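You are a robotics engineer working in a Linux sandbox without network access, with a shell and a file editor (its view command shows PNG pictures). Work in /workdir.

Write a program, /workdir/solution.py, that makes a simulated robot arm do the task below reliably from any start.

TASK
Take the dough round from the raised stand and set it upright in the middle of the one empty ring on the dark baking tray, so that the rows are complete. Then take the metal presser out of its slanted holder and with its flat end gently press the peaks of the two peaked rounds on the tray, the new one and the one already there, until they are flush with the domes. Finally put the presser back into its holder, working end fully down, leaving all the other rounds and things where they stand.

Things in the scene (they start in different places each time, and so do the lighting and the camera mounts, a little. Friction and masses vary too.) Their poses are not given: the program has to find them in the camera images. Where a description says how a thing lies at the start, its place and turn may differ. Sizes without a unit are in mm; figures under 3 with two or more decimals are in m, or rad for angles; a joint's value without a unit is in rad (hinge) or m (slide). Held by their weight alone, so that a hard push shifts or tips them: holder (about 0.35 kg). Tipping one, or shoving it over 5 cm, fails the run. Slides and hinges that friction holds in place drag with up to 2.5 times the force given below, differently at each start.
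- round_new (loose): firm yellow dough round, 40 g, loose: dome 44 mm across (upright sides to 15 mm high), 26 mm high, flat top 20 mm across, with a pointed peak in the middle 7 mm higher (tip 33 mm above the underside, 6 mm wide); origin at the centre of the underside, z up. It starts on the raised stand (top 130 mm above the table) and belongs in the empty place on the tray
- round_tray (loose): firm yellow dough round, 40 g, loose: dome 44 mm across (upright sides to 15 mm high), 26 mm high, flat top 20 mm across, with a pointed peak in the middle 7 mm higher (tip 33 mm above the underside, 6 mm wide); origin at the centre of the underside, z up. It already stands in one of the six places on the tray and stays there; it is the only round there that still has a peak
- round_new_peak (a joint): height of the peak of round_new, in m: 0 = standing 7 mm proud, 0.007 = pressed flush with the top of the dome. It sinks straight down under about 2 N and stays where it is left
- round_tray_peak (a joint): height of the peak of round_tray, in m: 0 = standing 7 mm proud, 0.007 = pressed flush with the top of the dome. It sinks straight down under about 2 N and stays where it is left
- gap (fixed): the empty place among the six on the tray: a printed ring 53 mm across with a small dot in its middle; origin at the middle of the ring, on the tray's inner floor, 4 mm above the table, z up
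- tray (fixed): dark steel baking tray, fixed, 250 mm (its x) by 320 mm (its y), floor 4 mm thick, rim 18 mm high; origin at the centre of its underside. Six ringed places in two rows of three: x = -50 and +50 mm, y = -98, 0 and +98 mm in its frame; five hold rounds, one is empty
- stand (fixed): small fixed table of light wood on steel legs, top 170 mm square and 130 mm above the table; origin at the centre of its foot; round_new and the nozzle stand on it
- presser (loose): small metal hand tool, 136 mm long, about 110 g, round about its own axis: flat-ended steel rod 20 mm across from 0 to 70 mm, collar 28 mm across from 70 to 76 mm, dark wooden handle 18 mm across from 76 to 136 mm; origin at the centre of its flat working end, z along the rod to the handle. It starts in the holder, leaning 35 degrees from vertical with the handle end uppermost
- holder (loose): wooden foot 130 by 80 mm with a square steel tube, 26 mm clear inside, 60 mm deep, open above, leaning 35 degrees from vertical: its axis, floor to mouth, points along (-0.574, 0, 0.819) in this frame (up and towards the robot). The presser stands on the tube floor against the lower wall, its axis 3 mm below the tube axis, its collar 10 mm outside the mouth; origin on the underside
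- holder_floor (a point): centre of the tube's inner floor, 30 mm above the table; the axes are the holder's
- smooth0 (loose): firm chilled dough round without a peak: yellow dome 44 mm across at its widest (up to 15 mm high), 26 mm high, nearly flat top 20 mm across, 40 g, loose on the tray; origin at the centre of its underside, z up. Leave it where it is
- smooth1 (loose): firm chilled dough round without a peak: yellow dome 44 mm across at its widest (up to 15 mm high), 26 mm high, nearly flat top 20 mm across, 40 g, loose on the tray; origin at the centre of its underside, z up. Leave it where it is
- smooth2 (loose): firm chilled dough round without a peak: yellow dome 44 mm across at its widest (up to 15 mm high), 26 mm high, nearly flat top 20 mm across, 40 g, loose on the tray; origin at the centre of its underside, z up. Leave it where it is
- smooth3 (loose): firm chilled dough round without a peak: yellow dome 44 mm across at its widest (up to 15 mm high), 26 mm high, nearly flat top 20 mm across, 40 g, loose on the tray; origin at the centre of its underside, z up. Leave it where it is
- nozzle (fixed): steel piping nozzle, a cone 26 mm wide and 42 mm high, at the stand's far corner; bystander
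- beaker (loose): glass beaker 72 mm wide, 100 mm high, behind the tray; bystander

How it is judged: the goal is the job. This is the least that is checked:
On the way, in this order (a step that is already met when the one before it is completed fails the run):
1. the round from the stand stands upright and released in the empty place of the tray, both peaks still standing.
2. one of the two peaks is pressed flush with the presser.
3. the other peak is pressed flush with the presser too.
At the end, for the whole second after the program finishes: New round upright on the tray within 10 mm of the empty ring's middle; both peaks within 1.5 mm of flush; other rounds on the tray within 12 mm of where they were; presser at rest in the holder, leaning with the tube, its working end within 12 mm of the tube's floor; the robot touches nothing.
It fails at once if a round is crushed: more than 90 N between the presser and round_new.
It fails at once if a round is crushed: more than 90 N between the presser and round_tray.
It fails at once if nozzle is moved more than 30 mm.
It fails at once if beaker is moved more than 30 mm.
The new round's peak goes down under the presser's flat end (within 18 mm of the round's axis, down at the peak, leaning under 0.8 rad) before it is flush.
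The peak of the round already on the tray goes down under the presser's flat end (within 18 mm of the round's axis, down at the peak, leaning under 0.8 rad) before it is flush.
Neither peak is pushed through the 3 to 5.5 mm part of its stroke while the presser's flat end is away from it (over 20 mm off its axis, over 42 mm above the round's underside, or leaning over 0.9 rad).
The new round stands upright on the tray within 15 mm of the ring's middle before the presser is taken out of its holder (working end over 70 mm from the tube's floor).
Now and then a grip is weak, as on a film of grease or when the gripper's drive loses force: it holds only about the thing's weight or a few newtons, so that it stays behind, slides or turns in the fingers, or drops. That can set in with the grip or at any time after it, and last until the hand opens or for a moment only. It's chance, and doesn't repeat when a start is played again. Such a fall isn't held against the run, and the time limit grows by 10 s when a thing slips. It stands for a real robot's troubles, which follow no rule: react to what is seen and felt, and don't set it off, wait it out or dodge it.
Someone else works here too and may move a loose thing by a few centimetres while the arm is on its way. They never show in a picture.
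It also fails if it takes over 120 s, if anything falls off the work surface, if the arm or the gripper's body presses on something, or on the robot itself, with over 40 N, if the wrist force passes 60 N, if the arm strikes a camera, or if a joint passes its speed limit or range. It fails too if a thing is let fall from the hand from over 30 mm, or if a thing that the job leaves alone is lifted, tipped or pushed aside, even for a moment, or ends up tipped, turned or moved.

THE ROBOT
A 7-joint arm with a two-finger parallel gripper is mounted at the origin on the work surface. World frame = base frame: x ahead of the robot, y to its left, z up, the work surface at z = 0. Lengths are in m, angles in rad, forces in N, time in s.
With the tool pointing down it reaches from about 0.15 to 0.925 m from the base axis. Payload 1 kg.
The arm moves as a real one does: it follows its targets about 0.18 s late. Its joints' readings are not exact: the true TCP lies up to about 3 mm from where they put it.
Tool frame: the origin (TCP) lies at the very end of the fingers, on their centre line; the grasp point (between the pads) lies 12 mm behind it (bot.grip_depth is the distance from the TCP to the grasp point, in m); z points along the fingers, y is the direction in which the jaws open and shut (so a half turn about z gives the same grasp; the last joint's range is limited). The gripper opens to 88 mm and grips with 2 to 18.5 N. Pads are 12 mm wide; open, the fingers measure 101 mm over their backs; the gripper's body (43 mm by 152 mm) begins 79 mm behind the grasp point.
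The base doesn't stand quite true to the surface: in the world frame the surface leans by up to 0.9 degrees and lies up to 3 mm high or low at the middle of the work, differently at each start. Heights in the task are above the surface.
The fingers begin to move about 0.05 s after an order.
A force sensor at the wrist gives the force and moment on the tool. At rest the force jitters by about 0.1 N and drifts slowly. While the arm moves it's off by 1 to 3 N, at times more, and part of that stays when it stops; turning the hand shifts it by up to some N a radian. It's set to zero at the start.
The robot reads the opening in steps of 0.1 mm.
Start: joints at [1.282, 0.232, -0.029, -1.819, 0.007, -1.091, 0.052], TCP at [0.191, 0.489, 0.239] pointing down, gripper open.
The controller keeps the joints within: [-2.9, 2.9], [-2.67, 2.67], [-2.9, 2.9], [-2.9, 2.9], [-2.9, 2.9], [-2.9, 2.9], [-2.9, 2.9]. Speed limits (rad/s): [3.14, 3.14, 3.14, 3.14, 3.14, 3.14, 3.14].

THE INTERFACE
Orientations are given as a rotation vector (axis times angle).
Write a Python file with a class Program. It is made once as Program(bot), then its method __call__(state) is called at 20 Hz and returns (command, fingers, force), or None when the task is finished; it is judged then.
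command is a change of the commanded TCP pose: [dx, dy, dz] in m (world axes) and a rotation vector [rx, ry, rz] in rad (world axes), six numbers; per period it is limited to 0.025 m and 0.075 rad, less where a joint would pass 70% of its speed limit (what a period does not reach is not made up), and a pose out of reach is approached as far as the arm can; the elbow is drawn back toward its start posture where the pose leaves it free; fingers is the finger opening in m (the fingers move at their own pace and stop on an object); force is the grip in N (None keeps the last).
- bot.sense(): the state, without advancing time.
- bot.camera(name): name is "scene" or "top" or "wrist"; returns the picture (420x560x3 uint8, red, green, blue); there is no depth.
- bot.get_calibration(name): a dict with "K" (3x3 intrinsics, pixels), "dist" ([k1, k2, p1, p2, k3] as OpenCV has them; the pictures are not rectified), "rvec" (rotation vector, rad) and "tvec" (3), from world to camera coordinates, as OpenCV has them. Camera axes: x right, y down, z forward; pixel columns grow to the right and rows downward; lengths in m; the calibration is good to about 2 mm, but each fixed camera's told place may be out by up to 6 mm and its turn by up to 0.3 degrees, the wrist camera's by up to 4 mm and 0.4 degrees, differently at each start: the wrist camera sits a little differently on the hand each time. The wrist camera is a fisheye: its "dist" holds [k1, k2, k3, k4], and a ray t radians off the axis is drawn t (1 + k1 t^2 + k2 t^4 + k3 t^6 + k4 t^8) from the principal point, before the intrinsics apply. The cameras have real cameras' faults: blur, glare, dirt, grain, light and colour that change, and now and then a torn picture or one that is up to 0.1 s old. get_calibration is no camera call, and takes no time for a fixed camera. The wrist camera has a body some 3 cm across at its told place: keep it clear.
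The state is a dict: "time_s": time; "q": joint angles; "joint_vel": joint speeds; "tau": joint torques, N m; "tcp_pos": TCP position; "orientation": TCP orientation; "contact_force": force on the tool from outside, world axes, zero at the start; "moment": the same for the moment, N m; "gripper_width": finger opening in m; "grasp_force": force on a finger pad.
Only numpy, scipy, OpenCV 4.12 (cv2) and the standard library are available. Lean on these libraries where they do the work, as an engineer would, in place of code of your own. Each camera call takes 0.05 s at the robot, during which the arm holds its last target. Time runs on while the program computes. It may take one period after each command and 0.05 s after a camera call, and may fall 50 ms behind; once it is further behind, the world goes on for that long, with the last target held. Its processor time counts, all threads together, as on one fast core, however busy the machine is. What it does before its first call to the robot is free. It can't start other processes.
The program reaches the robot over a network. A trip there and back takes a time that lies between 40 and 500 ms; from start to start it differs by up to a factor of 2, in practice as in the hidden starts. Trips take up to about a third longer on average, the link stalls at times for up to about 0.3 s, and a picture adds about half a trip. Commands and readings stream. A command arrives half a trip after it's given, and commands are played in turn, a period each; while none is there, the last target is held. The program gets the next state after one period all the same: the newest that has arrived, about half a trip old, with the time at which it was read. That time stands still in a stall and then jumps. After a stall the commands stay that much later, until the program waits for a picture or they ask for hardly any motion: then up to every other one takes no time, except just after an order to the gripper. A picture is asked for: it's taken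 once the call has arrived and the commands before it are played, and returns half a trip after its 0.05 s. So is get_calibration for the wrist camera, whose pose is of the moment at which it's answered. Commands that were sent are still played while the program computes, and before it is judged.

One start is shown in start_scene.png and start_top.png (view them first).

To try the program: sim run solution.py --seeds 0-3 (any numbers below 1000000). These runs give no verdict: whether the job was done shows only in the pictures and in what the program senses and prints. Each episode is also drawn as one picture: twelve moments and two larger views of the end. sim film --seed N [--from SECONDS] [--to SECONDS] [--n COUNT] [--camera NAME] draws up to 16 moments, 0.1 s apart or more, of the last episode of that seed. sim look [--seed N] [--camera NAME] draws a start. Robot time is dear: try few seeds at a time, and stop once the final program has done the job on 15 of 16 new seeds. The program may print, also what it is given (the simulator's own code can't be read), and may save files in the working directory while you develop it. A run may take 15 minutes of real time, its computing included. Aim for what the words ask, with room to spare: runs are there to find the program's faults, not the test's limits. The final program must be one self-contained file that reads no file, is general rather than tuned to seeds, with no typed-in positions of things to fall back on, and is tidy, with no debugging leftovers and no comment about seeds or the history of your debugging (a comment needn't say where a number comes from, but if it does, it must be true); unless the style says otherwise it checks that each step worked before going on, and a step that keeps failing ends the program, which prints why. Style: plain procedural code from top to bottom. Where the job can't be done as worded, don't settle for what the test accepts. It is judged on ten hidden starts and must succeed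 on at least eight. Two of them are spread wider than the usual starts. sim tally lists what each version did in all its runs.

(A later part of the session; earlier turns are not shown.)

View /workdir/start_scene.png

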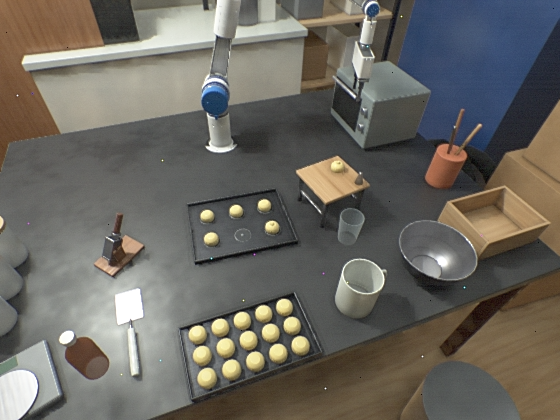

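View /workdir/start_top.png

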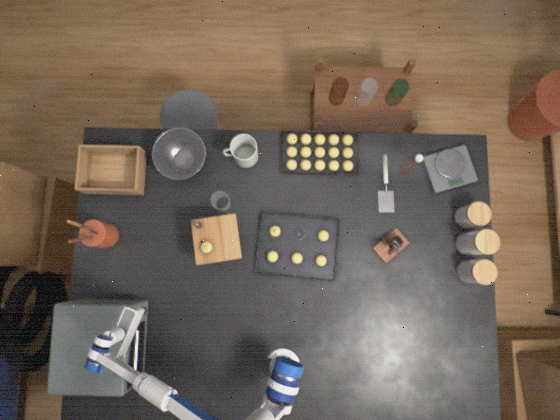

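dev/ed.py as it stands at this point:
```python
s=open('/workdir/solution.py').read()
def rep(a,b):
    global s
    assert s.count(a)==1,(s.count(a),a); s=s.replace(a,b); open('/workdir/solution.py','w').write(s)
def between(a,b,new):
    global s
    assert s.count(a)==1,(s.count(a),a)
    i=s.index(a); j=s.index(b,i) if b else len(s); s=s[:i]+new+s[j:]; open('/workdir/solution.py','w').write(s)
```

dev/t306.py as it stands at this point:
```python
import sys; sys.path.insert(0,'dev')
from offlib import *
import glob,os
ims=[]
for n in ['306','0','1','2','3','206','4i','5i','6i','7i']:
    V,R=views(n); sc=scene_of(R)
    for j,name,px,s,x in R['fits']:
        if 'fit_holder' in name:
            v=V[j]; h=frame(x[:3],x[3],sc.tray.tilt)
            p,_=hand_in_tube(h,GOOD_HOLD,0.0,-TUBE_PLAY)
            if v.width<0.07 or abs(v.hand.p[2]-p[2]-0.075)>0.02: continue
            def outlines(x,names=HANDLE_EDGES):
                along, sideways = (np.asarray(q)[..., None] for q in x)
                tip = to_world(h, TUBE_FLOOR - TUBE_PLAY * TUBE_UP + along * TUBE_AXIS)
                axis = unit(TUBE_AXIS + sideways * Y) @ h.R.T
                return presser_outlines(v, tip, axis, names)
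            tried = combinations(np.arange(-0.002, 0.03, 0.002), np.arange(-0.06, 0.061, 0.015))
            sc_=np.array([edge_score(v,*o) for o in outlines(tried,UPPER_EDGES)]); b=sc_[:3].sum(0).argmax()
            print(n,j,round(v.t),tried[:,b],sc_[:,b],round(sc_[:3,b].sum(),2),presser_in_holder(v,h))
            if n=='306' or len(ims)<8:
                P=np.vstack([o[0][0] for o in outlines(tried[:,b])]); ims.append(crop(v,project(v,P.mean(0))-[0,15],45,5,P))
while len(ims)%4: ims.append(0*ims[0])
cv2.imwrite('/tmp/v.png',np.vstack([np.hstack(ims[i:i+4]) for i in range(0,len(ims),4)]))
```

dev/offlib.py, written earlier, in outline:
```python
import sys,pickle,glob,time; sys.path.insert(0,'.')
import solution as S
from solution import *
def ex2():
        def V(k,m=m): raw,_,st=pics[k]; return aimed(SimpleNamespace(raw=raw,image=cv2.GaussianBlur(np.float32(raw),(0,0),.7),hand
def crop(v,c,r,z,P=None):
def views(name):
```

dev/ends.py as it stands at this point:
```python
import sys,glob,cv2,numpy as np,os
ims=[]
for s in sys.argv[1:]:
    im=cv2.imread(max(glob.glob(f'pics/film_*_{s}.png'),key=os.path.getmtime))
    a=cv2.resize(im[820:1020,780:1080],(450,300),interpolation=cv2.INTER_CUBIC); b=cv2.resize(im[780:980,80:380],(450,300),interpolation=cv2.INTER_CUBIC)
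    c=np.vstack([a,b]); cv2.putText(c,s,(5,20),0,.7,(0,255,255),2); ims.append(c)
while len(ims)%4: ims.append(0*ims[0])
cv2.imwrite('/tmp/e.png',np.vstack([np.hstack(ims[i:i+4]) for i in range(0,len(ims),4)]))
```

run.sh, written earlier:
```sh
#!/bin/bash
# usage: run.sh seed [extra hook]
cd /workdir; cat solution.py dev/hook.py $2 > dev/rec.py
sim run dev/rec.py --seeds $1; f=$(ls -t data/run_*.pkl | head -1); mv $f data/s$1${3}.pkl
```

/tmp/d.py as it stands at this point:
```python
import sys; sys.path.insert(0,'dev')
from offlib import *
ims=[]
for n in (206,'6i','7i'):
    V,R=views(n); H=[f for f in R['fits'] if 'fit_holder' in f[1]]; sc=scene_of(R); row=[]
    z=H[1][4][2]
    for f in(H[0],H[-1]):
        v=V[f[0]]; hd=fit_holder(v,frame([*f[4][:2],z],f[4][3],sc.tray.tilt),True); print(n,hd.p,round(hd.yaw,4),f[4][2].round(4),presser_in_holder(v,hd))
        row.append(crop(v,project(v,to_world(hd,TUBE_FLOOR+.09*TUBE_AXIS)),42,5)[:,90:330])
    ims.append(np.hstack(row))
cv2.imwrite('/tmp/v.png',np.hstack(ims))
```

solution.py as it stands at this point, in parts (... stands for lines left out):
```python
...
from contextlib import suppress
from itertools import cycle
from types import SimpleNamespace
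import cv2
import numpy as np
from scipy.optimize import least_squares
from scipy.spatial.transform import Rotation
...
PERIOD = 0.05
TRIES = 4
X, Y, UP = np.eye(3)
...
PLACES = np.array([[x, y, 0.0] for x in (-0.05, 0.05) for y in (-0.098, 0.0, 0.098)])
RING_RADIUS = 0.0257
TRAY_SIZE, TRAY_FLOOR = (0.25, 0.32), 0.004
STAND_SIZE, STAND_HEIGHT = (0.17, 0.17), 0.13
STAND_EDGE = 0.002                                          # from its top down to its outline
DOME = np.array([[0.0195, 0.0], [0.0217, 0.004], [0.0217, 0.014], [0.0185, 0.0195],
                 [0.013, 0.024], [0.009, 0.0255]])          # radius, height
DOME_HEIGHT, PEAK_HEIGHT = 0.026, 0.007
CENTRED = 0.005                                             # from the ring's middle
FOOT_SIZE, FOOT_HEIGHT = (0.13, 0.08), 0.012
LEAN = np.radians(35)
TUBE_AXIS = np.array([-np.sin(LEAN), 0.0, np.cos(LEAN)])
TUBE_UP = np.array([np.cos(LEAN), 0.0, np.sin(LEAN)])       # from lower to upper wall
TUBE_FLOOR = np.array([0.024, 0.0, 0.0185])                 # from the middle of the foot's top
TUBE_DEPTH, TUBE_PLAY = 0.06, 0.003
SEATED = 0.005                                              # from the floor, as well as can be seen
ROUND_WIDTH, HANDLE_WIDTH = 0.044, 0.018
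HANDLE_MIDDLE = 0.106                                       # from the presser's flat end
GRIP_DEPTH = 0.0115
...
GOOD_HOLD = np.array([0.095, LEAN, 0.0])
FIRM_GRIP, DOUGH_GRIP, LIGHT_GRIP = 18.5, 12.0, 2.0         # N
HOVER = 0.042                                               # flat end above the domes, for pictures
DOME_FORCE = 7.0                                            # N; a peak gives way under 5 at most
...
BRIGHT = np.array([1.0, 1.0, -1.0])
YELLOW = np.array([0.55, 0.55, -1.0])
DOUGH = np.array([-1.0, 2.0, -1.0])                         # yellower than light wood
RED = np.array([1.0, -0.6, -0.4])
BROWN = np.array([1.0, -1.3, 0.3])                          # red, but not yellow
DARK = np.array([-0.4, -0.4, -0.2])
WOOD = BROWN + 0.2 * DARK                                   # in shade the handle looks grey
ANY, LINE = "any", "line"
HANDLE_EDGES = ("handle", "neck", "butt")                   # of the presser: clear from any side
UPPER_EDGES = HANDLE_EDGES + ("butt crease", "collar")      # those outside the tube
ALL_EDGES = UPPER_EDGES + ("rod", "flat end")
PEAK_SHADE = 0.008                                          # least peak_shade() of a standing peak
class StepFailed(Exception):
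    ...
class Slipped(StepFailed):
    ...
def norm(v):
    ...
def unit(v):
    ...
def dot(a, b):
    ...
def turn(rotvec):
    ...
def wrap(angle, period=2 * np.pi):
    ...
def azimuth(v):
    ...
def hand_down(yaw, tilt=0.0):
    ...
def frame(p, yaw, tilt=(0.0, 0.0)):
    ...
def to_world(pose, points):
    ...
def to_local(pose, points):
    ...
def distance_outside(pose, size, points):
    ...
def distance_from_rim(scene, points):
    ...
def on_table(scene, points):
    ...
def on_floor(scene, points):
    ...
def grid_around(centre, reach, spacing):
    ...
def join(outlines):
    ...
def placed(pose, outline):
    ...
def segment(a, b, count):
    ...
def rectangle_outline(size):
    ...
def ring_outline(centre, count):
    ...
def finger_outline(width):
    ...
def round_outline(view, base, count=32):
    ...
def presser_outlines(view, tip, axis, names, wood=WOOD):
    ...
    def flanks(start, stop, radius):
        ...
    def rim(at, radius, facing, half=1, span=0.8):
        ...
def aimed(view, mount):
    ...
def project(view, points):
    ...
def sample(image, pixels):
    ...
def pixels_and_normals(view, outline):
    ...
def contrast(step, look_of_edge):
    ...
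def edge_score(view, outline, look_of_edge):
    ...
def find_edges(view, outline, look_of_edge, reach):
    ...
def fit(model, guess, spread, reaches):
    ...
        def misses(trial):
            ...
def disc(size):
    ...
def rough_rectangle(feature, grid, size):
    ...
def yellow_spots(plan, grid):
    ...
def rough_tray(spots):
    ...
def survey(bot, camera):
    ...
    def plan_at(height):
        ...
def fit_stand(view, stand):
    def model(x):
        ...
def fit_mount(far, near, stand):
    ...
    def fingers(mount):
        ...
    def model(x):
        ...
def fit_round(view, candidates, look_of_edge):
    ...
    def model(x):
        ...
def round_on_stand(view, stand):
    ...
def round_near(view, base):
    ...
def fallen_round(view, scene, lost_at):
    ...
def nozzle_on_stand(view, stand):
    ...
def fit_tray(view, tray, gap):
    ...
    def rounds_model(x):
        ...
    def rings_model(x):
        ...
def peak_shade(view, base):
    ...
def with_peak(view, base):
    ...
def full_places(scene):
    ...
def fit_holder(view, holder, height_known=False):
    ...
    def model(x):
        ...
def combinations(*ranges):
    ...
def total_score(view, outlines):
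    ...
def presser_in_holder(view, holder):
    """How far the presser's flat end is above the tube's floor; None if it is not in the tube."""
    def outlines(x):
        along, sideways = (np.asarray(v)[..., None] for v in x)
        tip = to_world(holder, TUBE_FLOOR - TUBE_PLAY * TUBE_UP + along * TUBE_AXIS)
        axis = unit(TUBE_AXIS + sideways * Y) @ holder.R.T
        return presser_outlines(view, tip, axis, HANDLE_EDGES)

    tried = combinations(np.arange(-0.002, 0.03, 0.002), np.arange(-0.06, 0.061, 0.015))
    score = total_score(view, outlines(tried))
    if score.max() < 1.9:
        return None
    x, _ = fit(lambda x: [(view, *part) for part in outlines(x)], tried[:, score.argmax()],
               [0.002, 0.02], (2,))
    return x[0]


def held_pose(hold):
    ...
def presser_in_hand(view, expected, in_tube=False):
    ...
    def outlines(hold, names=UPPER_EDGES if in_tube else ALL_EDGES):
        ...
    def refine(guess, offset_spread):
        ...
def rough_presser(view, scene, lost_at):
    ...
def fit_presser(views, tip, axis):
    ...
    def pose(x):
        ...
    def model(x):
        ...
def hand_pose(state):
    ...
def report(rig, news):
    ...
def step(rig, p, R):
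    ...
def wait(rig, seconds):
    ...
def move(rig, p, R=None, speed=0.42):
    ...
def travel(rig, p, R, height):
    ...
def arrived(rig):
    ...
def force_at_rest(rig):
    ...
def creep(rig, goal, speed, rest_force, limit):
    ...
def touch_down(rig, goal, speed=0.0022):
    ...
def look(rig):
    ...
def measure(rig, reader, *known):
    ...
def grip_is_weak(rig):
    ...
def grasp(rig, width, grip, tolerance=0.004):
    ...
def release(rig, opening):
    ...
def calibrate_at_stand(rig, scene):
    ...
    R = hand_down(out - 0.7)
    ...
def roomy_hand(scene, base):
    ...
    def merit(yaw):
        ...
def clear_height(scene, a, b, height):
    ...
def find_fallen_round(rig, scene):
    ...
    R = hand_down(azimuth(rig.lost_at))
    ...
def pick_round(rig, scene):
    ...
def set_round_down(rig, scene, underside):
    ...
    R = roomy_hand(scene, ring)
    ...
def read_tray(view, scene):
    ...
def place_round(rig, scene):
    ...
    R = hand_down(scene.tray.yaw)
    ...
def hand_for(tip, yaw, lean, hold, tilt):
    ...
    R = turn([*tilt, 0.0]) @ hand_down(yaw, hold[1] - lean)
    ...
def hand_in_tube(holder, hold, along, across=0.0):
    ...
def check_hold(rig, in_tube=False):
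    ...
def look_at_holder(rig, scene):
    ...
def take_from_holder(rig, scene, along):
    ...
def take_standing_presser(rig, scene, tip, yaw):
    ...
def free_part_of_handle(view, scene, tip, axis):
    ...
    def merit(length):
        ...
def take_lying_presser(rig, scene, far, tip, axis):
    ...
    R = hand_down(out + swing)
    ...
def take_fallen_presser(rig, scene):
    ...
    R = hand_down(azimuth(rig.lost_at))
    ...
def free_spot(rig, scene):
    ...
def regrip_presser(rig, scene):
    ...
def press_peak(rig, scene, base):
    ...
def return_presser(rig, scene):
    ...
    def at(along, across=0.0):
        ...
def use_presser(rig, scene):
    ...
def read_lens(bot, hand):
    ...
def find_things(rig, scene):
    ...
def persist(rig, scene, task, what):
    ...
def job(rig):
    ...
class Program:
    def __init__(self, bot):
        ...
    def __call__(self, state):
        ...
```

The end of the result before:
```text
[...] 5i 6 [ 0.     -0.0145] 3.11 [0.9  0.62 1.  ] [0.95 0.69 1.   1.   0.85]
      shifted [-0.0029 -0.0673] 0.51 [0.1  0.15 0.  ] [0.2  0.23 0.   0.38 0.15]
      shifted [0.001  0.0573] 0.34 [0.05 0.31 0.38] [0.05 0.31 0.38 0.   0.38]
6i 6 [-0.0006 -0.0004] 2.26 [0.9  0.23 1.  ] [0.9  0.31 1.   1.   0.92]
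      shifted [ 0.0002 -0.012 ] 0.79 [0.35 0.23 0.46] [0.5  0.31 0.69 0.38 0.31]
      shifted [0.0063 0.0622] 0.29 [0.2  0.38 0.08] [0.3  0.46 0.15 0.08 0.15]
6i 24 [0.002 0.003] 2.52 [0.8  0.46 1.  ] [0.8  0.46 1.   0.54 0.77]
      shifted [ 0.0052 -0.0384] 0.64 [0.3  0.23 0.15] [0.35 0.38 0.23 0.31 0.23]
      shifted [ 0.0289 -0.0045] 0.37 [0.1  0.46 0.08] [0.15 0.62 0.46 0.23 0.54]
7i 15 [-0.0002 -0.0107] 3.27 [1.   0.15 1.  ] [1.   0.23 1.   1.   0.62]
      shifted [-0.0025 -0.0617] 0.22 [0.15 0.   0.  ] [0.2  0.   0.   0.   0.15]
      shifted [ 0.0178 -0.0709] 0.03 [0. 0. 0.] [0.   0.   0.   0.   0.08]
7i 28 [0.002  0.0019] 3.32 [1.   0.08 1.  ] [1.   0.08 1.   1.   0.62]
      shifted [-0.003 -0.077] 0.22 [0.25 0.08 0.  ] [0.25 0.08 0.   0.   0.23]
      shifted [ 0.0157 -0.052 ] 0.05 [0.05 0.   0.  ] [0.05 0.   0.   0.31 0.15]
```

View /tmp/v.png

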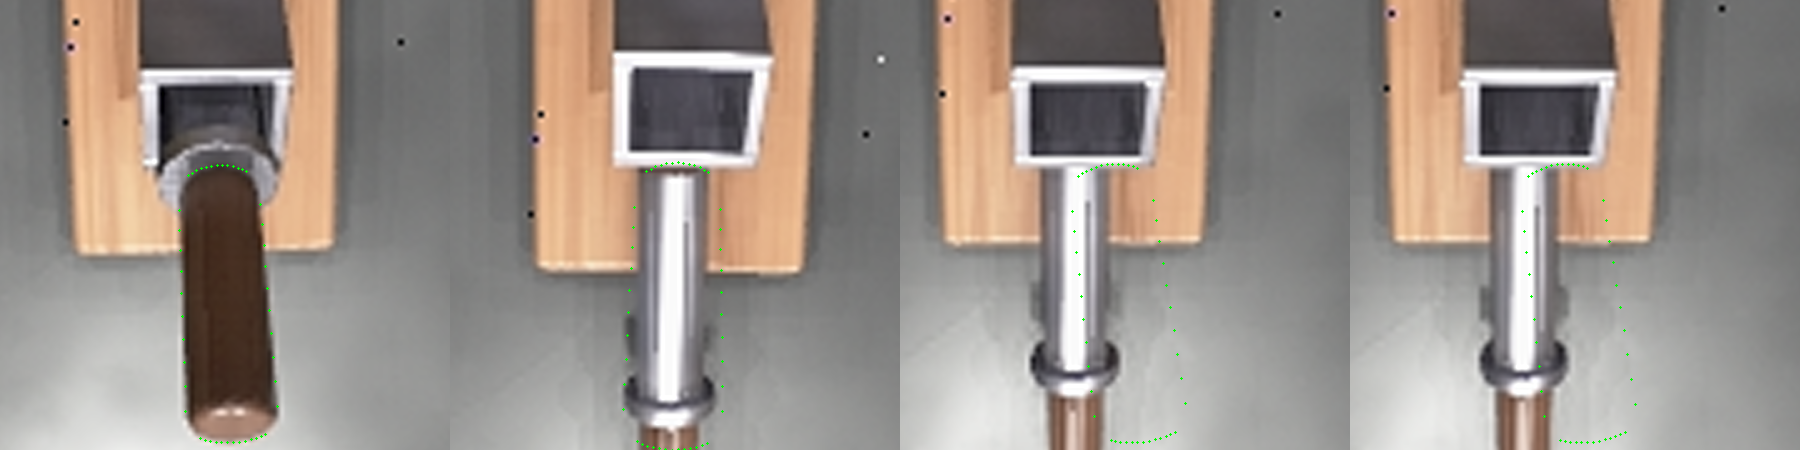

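```bash
cd /workdir && python3 - <<'E'
import sys; sys.path.insert(0,'dev')
from ed import *
rep("""    score = total_score(view, outlines(tried))
    if score.max() < 1.9:
        return None
    x, _ = fit(lambda x: [(view, *part) for part in outlines(x)], tried[:, score.argmax()],
               [0.002, 0.02], (2,))
    return x[0]
""","""    start = tried[:, total_score(view, outlines(tried)).argmax()]
    x, (handle, _, butt) = fit(lambda x: [(view, *part) for part in outlines(x)], start,
                               [0.002, 0.02], (3, 2))
    return x[0] if handle + butt > 1.15 else None
""")
E
python3 dev/t306.py | awk '{print $1,$2,$NF}' | tr '\n' ';'
cat > dev/t306c.py <<'E'
import sys; sys.path.insert(0,'dev')
from offlib import *
V,R=views('306')
for j,name,px,s,x in R['fits']:
    if j<15: print(j,name.split('.')[0],round(s,2),np.round(x,4) if 'hand' in name else '')
E
python3 dev/t306c.py
```

```bash
cd /workdir && sim run solution.py --seeds 308-311 2>&1 | grep -v drawn; python3 dev/ends.py 308 309 310 311
```

View /tmp/e.png

```text
306 6 -0.001166558931891139;306 15 0.0007568159488874482;306 16 0.0006966110091137089;306 20 0.0006781741615464559;306 24 0.0007798063478551959;306 28 0.0008278639762655891;0 6 -0.0018292253852290367;1 8 7.518061536651725e-05;1 17 0.0017888239239910403;2 6 -0.000360844221164898;2 15 -8.461440343841677e-05;3 6 0.0009915775391673232;3 19 0.0017026273999812718;206 6 0.001012549734999938;206 15 0.0036035695487395326;4i 9 -0.00039874233765104704;4i 25 None;4i 26 None;4i 27 None;5i 6 4.968881278630258e-06;6i 6 -0.0005630515749672017;6i 24 0.002021246586771344;7i 15 -0.0001940526157249413;7i 28 0.0020028557278409104;0 fit_stand 0.94 
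1 fit_mount 0.97 
1 fit_mount 0.99 
0 fit_mount 0.93 
1 fit_mount 0.91 
0 fit_round 0.56 
2 fit_round 0.73 
3 fit_round 0.83 
4 fit_tray 0.66 
4 fit_tray 1.0 
4 fit_tray 0.46 
5 fit_round 0.9 
5 fit_round 1.0 
5 fit_round 1.0 
5 fit_round 1.0 
5 fit_round 1.0 
5 fit_round 0.98 
6 fit_holder 0.93 
7 fit_holder 0.88 
8 presser_in_hand 0.5 [ 0.0952  0.6109 -0.    ]
8 presser_in_hand 0.08 [ 0.0952  0.6109 -0.    ]
8 presser_in_hand 1.0 [ 0.0952  0.6109 -0.    ]
8 presser_in_hand 0.15 [ 0.0952  0.6109 -0.    ]
8 presser_in_hand 0.77 [ 0.0952  0.6109 -0.    ]
8 presser_in_hand 0.5 [ 0.0952  0.6109 -0.    ]
8 presser_in_hand 0.08 [ 0.0952  0.6109 -0.    ]
8 presser_in_hand 1.0 [ 0.0952  0.6109 -0.    ]
8 presser_in_hand 0.15 [ 0.0952  0.6109 -0.    ]
8 presser_in_hand 0.77 [ 0.0952  0.6109 -0.    ]
9 presser_in_hand 0.45 [0.0951 0.6218 0.0002]
9 presser_in_hand 0.92 [0.0951 0.6218 0.0002]
9 presser_in_hand 1.0 [0.0951 0.6218 0.0002]
9 presser_in_hand 0.08 [0.0951 0.6218 0.0002]
9 presser_in_hand 0.38 [0.0951 0.6218 0.0002]
9 presser_in_hand 1.0 [0.0951 0.6218 0.0002]
9 presser_in_hand 1.0 [0.0951 0.6218 0.0002]
9 fit_round 1.0 
10 fit_round 0.98 
11 presser_in_hand 0.55 [0.0951 0.6209 0.0002]
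11 presser_in_hand 0.92 [0.0951 0.6209 0.0002]
11 presser_in_hand 1.0 [0.0951 0.6209 0.0002]
11 presser_in_hand 0.08 [0.0951 0.6209 0.0002]
11 presser_in_hand 0.62 [0.0951 0.6209 0.0002]
11 presser_in_hand 0.85 [0.0951 0.6209 0.0002]
11 presser_in_hand 0.85 [0.0951 0.6209 0.0002]
11 fit_round 0.98 
12 fit_round 0.98 
13 presser_in_hand 0.65 [ 0.0951  0.6204 -0.0001]
13 presser_in_hand 0.23 [ 0.0951  0.6204 -0.0001]
13 presser_in_hand 1.0 [ 0.0951  0.6204 -0.0001]
13 presser_in_hand 0.23 [ 0.0951  0.6204 -0.0001]
13 presser_in_hand 0.62 [ 0.0951  0.6204 -0.0001]
13 presser_in_hand 0.75 [ 0.0951  0.6204 -0.0001]
13 presser_in_hand 1.0 [ 0.0951  0.6204 -0.0001]
13 presser_in_hand 0.65 [ 0.0954  0.6357 -0.0016]
13 presser_in_hand 0.46 [ 0.0954  0.6357 -0.0016]
13 presser_in_hand 1.0 [ 0.0954  0.6357 -0.0016]
13 presser_in_hand 0.23 [ 0.0954  0.6357 -0.0016]
13 presser_in_hand 0.54 [ 0.0954  0.6357 -0.0016]
13 presser_in_hand 0.7 [ 0.0954  0.6357 -0.0016]
13 presser_in_hand 1.0 [ 0.0954  0.6357 -0.0016]
13 fit_holder 0.92 
14 presser_in_hand 0.45 [ 0.0949  0.6255 -0.0001]
14 presser_in_hand 0.23 [ 0.0949  0.6255 -0.0001]
14 presser_in_hand 1.0 [ 0.0949  0.6255 -0.0001]
14 presser_in_hand 0.23 [ 0.0949  0.6255 -0.0001]
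14 presser_in_hand 0.77 [ 0.0949  0.6255 -0.0001]
14 presser_in_hand 0.9 [ 0.0949  0.6255 -0.0001]
14 presser_in_hand 0.85 [ 0.0949  0.6255 -0.0001]
14 presser_in_hand 0.4 [ 0.0951  0.6377 -0.0013]
14 presser_in_hand 0.38 [ 0.0951  0.6377 -0.0013]
14 presser_in_hand 1.0 [ 0.0951  0.6377 -0.0013]
14 presser_in_hand 0.31 [ 0.0951  0.6377 -0.0013]
14 presser_in_hand 0.62 [ 0.0951  0.6377 -0.0013]
14 presser_in_hand 0.9 [ 0.0951  0.6377 -0.0013]
14 presser_in_hand 0.85 [ 0.0951  0.6377 -0.0013]
14 fit_holder 0.9
```

```text
seed 308: ran (72.22 s, 0.76 s of it while the program computed)
  peaks (forces smoothed over 0.04 s; joint_speed as a share of its limit): {'wrist_N': 8.07, 'joint_speed': 0.36}
  printed:
     25.0 s: the round stands upright, 0.2 mm from the ring's middle
     45.7 s: pressed down to the dome; the peak's shade went from 0.114 to 0.001
     55.8 s: pressed down to the dome; the peak's shade went from 0.100 to 0.000
     70.7 s: the presser is back, seen 2.6 mm from the tube's floor
     70.7 s: done
seed 309: ran (73.47 s, 0.72 s of it while the program computed)
  peaks (forces smoothed over 0.04 s; joint_speed as a share of its limit): {'wrist_N': 7.35, 'joint_speed': 0.36}
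  printed:
     24.4 s: the round stands upright, 0.6 mm from the ring's middle
     46.8 s: pressed down to the dome; the peak's shade went from 0.094 to 0.002
     57.4 s: pressed down to the dome; the peak's shade went from 0.105 to 0.002
     72.0 s: the presser is back, seen 0.8 mm from the tube's floor
     72.0 s: done
seed 310: ran (71.18 s, 0.78 s of it while the program computed)
  peaks (forces smoothed over 0.04 s; joint_speed as a share of its limit): {'wrist_N': 9.23, 'joint_speed': 0.36}
  printed:
     23.0 s: the round stands upright, 2.5 mm from the ring's middle
     44.9 s: pressed down to the dome; the peak's shade went from 0.101 to 0.001
     54.4 s: pressed down to the dome; the peak's shade went from 0.089 to 0.001
     69.7 s: the presser is back, seen 1.6 mm from the tube's floor
     69.7 s: done
seed 311: ran (73.64 s, 0.92 s of it while the program computed)
  peaks (forces smoothed over 0.04 s; joint_speed as a share of its limit): {'wrist_N': 8.66, 'joint_speed': 0.35}
  printed:
     25.0 s: the round stands upright, 0.3 mm from the ring's middle
     48.1 s: pressed down to the dome; the peak's shade went from 0.064 to 0.000
     58.9 s: pressed down to the dome; the peak's shade went from 0.044 to 0.000
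     72.1 s: the presser is back, seen 2.7 mm from the tube's floor
     72.1 s: done
4 run
```

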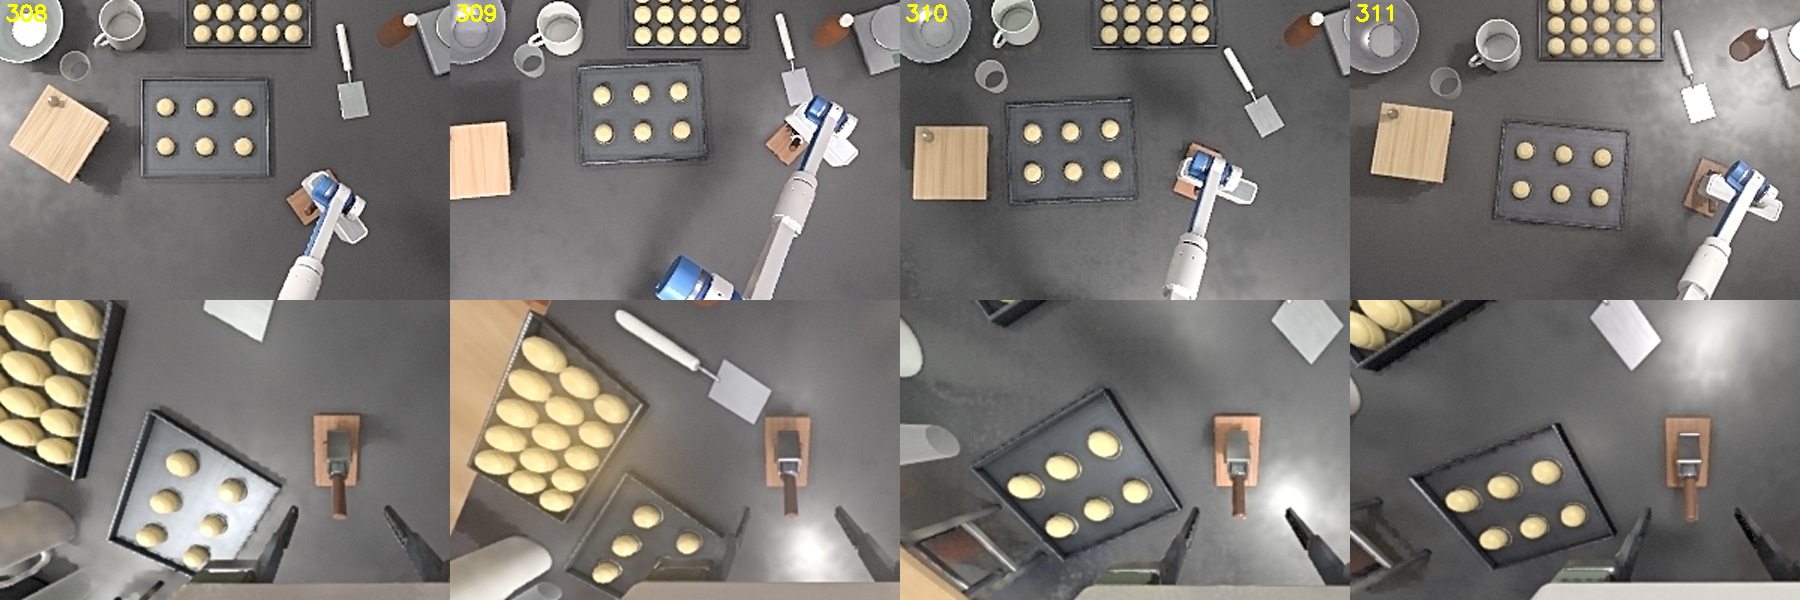

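```bash
cd /workdir && sim run solution.py --seeds 312-315 2>&1 | grep -v drawn; python3 dev/ends.py 312 313 314 315
```

View /tmp/e.png

```text
seed 312: ran (76.73 s, 1.29 s of it while the program computed)
  peaks (forces smoothed over 0.04 s; joint_speed as a share of its limit): {'wrist_N': 8.02, 'joint_speed': 0.35}
  printed:
     24.2 s: the round stands upright, 1.4 mm from the ring's middle
     45.9 s: pressed down to the dome; the peak's shade went from 0.092 to 0.000
     57.0 s: pressed down to the dome; the peak's shade went from 0.092 to 0.007
     75.2 s: the presser is back, seen 1.9 mm from the tube's floor
     75.2 s: done
seed 313: ran (77.06 s, 0.9 s of it while the program computed)
  peaks (forces smoothed over 0.04 s; joint_speed as a share of its limit): {'wrist_N': 8.12, 'joint_speed': 0.35}
  printed:
     26.8 s: the round stands upright, 2.0 mm from the ring's middle
     50.5 s: pressed down to the dome; the peak's shade went from 0.119 to 0.001
     59.4 s: pressed down to the dome; the peak's shade went from 0.130 to 0.001
     75.6 s: the presser is back, seen 2.7 mm from the tube's floor
     75.6 s: done
seed 314: ran (68.43 s, 1.28 s of it while the program computed)
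  peaks (forces smoothed over 0.04 s; joint_speed as a share of its limit): {'wrist_N': 9.28, 'joint_speed': 0.36}
  printed:
     22.9 s: the round stands upright, 1.3 mm from the ring's middle
     42.8 s: pressed down to the dome; the peak's shade went from 0.042 to 0.001
     51.5 s: pressed down to the dome; the peak's shade went from 0.039 to 0.001
     66.9 s: the presser is back, seen 1.1 mm from the tube's floor
     66.9 s: done
seed 315: ran (116.36 s, 2.5 s of it while the program computed)
  peaks (forces smoothed over 0.04 s; joint_speed as a share of its limit): {'wrist_N': 12.22, 'joint_speed': 0.35}
  printed:
     22.9 s: the round stands upright, 1.2 mm from the ring's middle
     44.0 s: pressed down to the dome; the peak's shade went from 0.142 to 0.001
     46.1 s: using the presser: the presser has moved in the fingers
     69.2 s: using the presser: the dome was not felt under the presser
     80.2 s: using the presser: the presser has moved in the fingers
    100.2 s: pressed down to the dome; the peak's shade went from 0.002 to 0.002
    114.8 s: the presser is back, seen 1.5 mm from the tube's floor
    114.8 s: done
4 run
```

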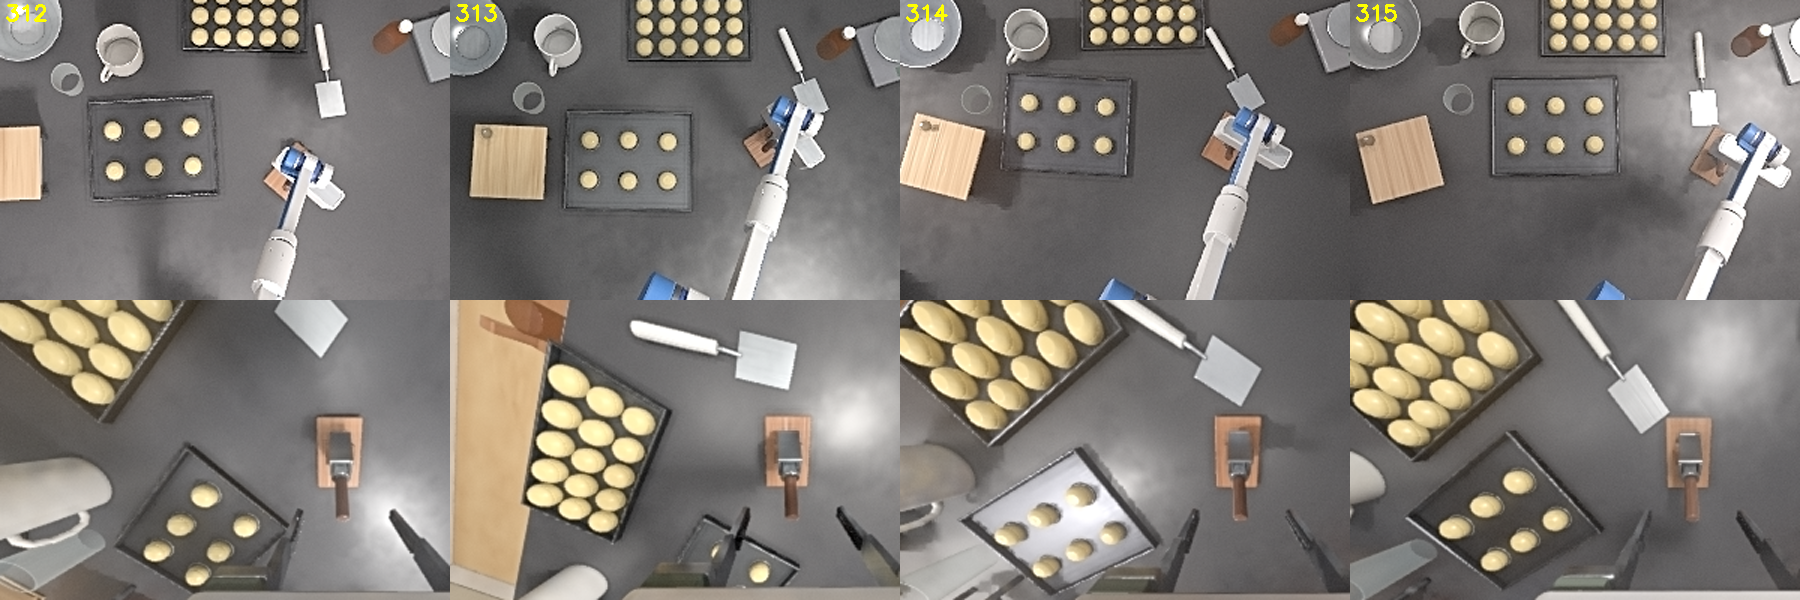

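```bash
cd /workdir && sim film --seed 315 --from 36 --to 82 --n 16 --camera wrist | tail -1; dev/run.sh 315 2>&1 | tail -14; cat > dev/tl.py <<'E'
import sys; sys.path.insert(0,'dev')
from offlib import *
V,R=views(sys.argv[1]); last=None;acc=[]
for j,name,px,s,x in R['fits']+[(0,'e',0,0,np.zeros(1))]:
    key=(j,name,tuple(np.round(x,4)))
    if key!=last and last and 'presser' in last[1]: print(last[0],round(V[last[0]].t),last[1].split('.')[0],np.array(last[2]),np.round(acc,2))
    if key!=last: acc=[]
    acc.append(s); last=key
E
python3 dev/tl.py 315
```

```text
picture: /workdir/pics/part_1_315.png
seed 315: ran (70.18 s, 1.09 s of it while the program computed)
  peaks (forces smoothed over 0.04 s; joint_speed as a share of its limit): {'wrist_N': 7.61, 'joint_speed': 0.35}
  printed:
     22.6 s: the round stands upright, 1.5 mm from the ring's middle
     44.5 s: pressed down to the dome; the peak's shade went from 0.130 to 0.002
     54.1 s: pressed down to the dome; the peak's shade went from 0.112 to 0.002
     68.6 s: the presser is back, seen 2.4 mm from the tube's floor
     68.6 s: done
seed 315 drawn, picture: /workdir/pics/film_41_315.png
1 run
6 26 presser_in_holder [0.0005 0.0005] [0.95 0.08 1.  ]
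8 31 presser_in_hand [ 0.0941  0.6109 -0.0002] [0.45 0.62 1.   0.38 0.85 0.45 0.62 1.   0.38 0.85]
9 36 presser_in_hand [0.0941 0.6239 0.0002] [0.4  0.69 1.   0.23 0.54 0.85 0.92]
9 36 presser_in_hand [0.0939 0.737  0.0013] [0.45 0.54 1.   0.77 0.62 0.6  0.38]
11 47 presser_in_hand [0.0942 0.6238 0.0001] [0.35 0.85 1.   0.08 0.85 0.8  0.92]
13 57 presser_in_hand [ 0.094   0.6236 -0.0002] [0.5  0.69 1.   0.92 0.85 0.85 1.  ]
13 57 presser_in_hand [ 0.0944  0.6292 -0.0011] [0.55 0.77 1.   0.54 0.85 0.85 1.  ]
14 59 presser_in_hand [ 0.0942  0.6291 -0.0005] [0.45 0.62 1.   0.77 0.92 0.8  0.92]
14 59 presser_in_hand [ 0.0944  0.6322 -0.001 ] [0.5  0.62 1.   0.62 0.85 0.9  0.92]
15 69 presser_in_holder [0.0024 0.0002] [0.65 0.15 1.  ]
```

View /workdir/pics/part_1_315.png

```bash
cd /workdir && cat > dev/t315.py <<'E'
import sys; sys.path.insert(0,'dev')
from offlib import *
V,R=views('315'); ims=[]
for j,holds in ((9,[[0.0941,0.6239,0.0002],[0.0939,0.737,0.0013]]),(11,[[0.0942,0.6238,0.0001]])):
  v=V[j]
  for h in holds:
    tip,axis=held_pose(np.array(h)[:,None]); O=presser_outlines(v,to_world(v.hand,tip),axis@v.hand.R.T,ALL_EDGES)
    print(j,h,np.array([edge_score(v,*o)[0] for o in O]),total_score(v,O))
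    P=np.vstack([o[0][0][0] for o in O]); ims.append(crop(v,project(v,P.mean(0)),75,4,P))
cv2.imwrite('/tmp/v.png',np.hstack(ims))
E
python3 dev/t315.py
```

View /tmp/v.png

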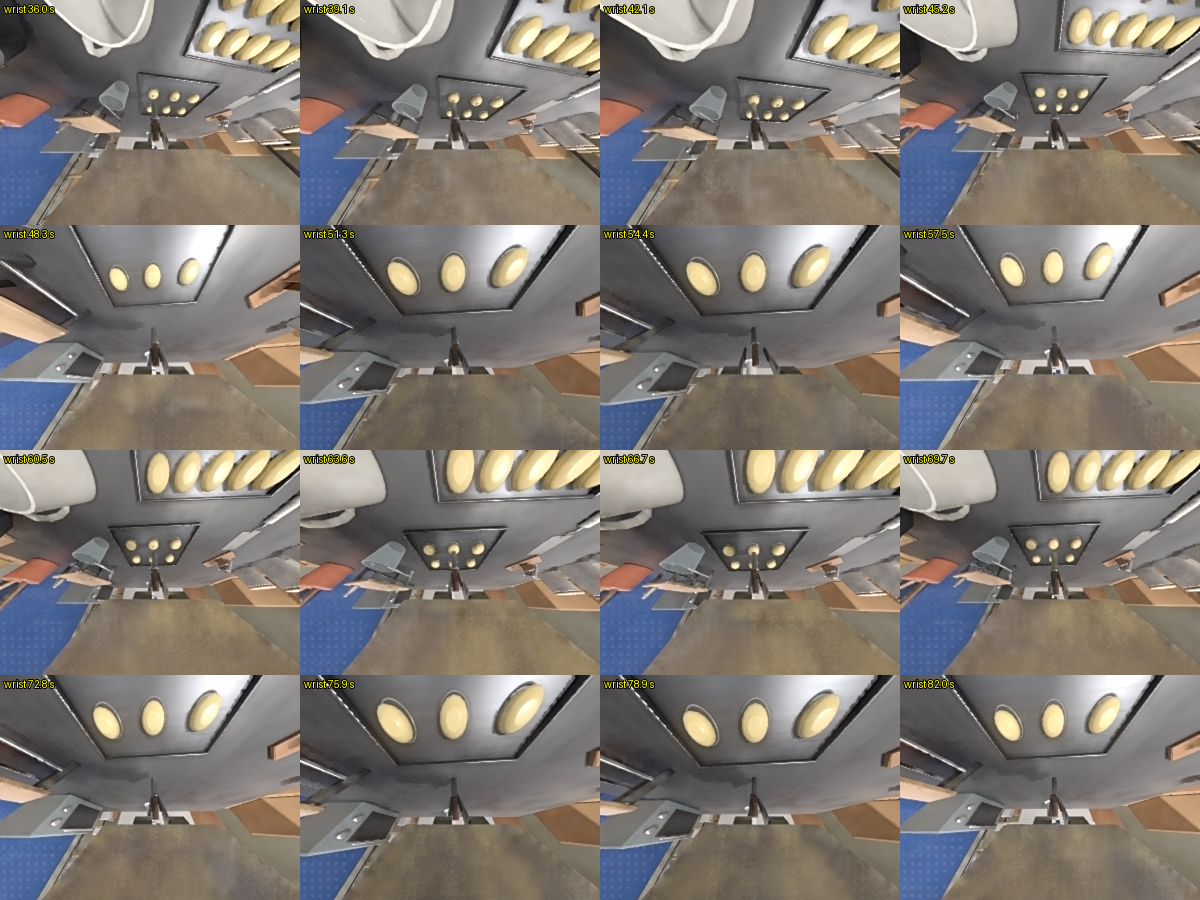

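```text
9 [0.0941, 0.6239, 0.0002] [0.7505 1.006  1.3174 1.4798 0.9726 1.1788 1.1441] [7.8491]
9 [0.0939, 0.737, 0.0013] [0.7589 1.0137 1.3042 1.4931 1.0328 1.1348 1.0079] [7.7455]
11 [0.0942, 0.6238, 0.0001] [0.759  0.9481 1.3076 1.477  1.0588 1.2098 1.0811] [7.8413]
```

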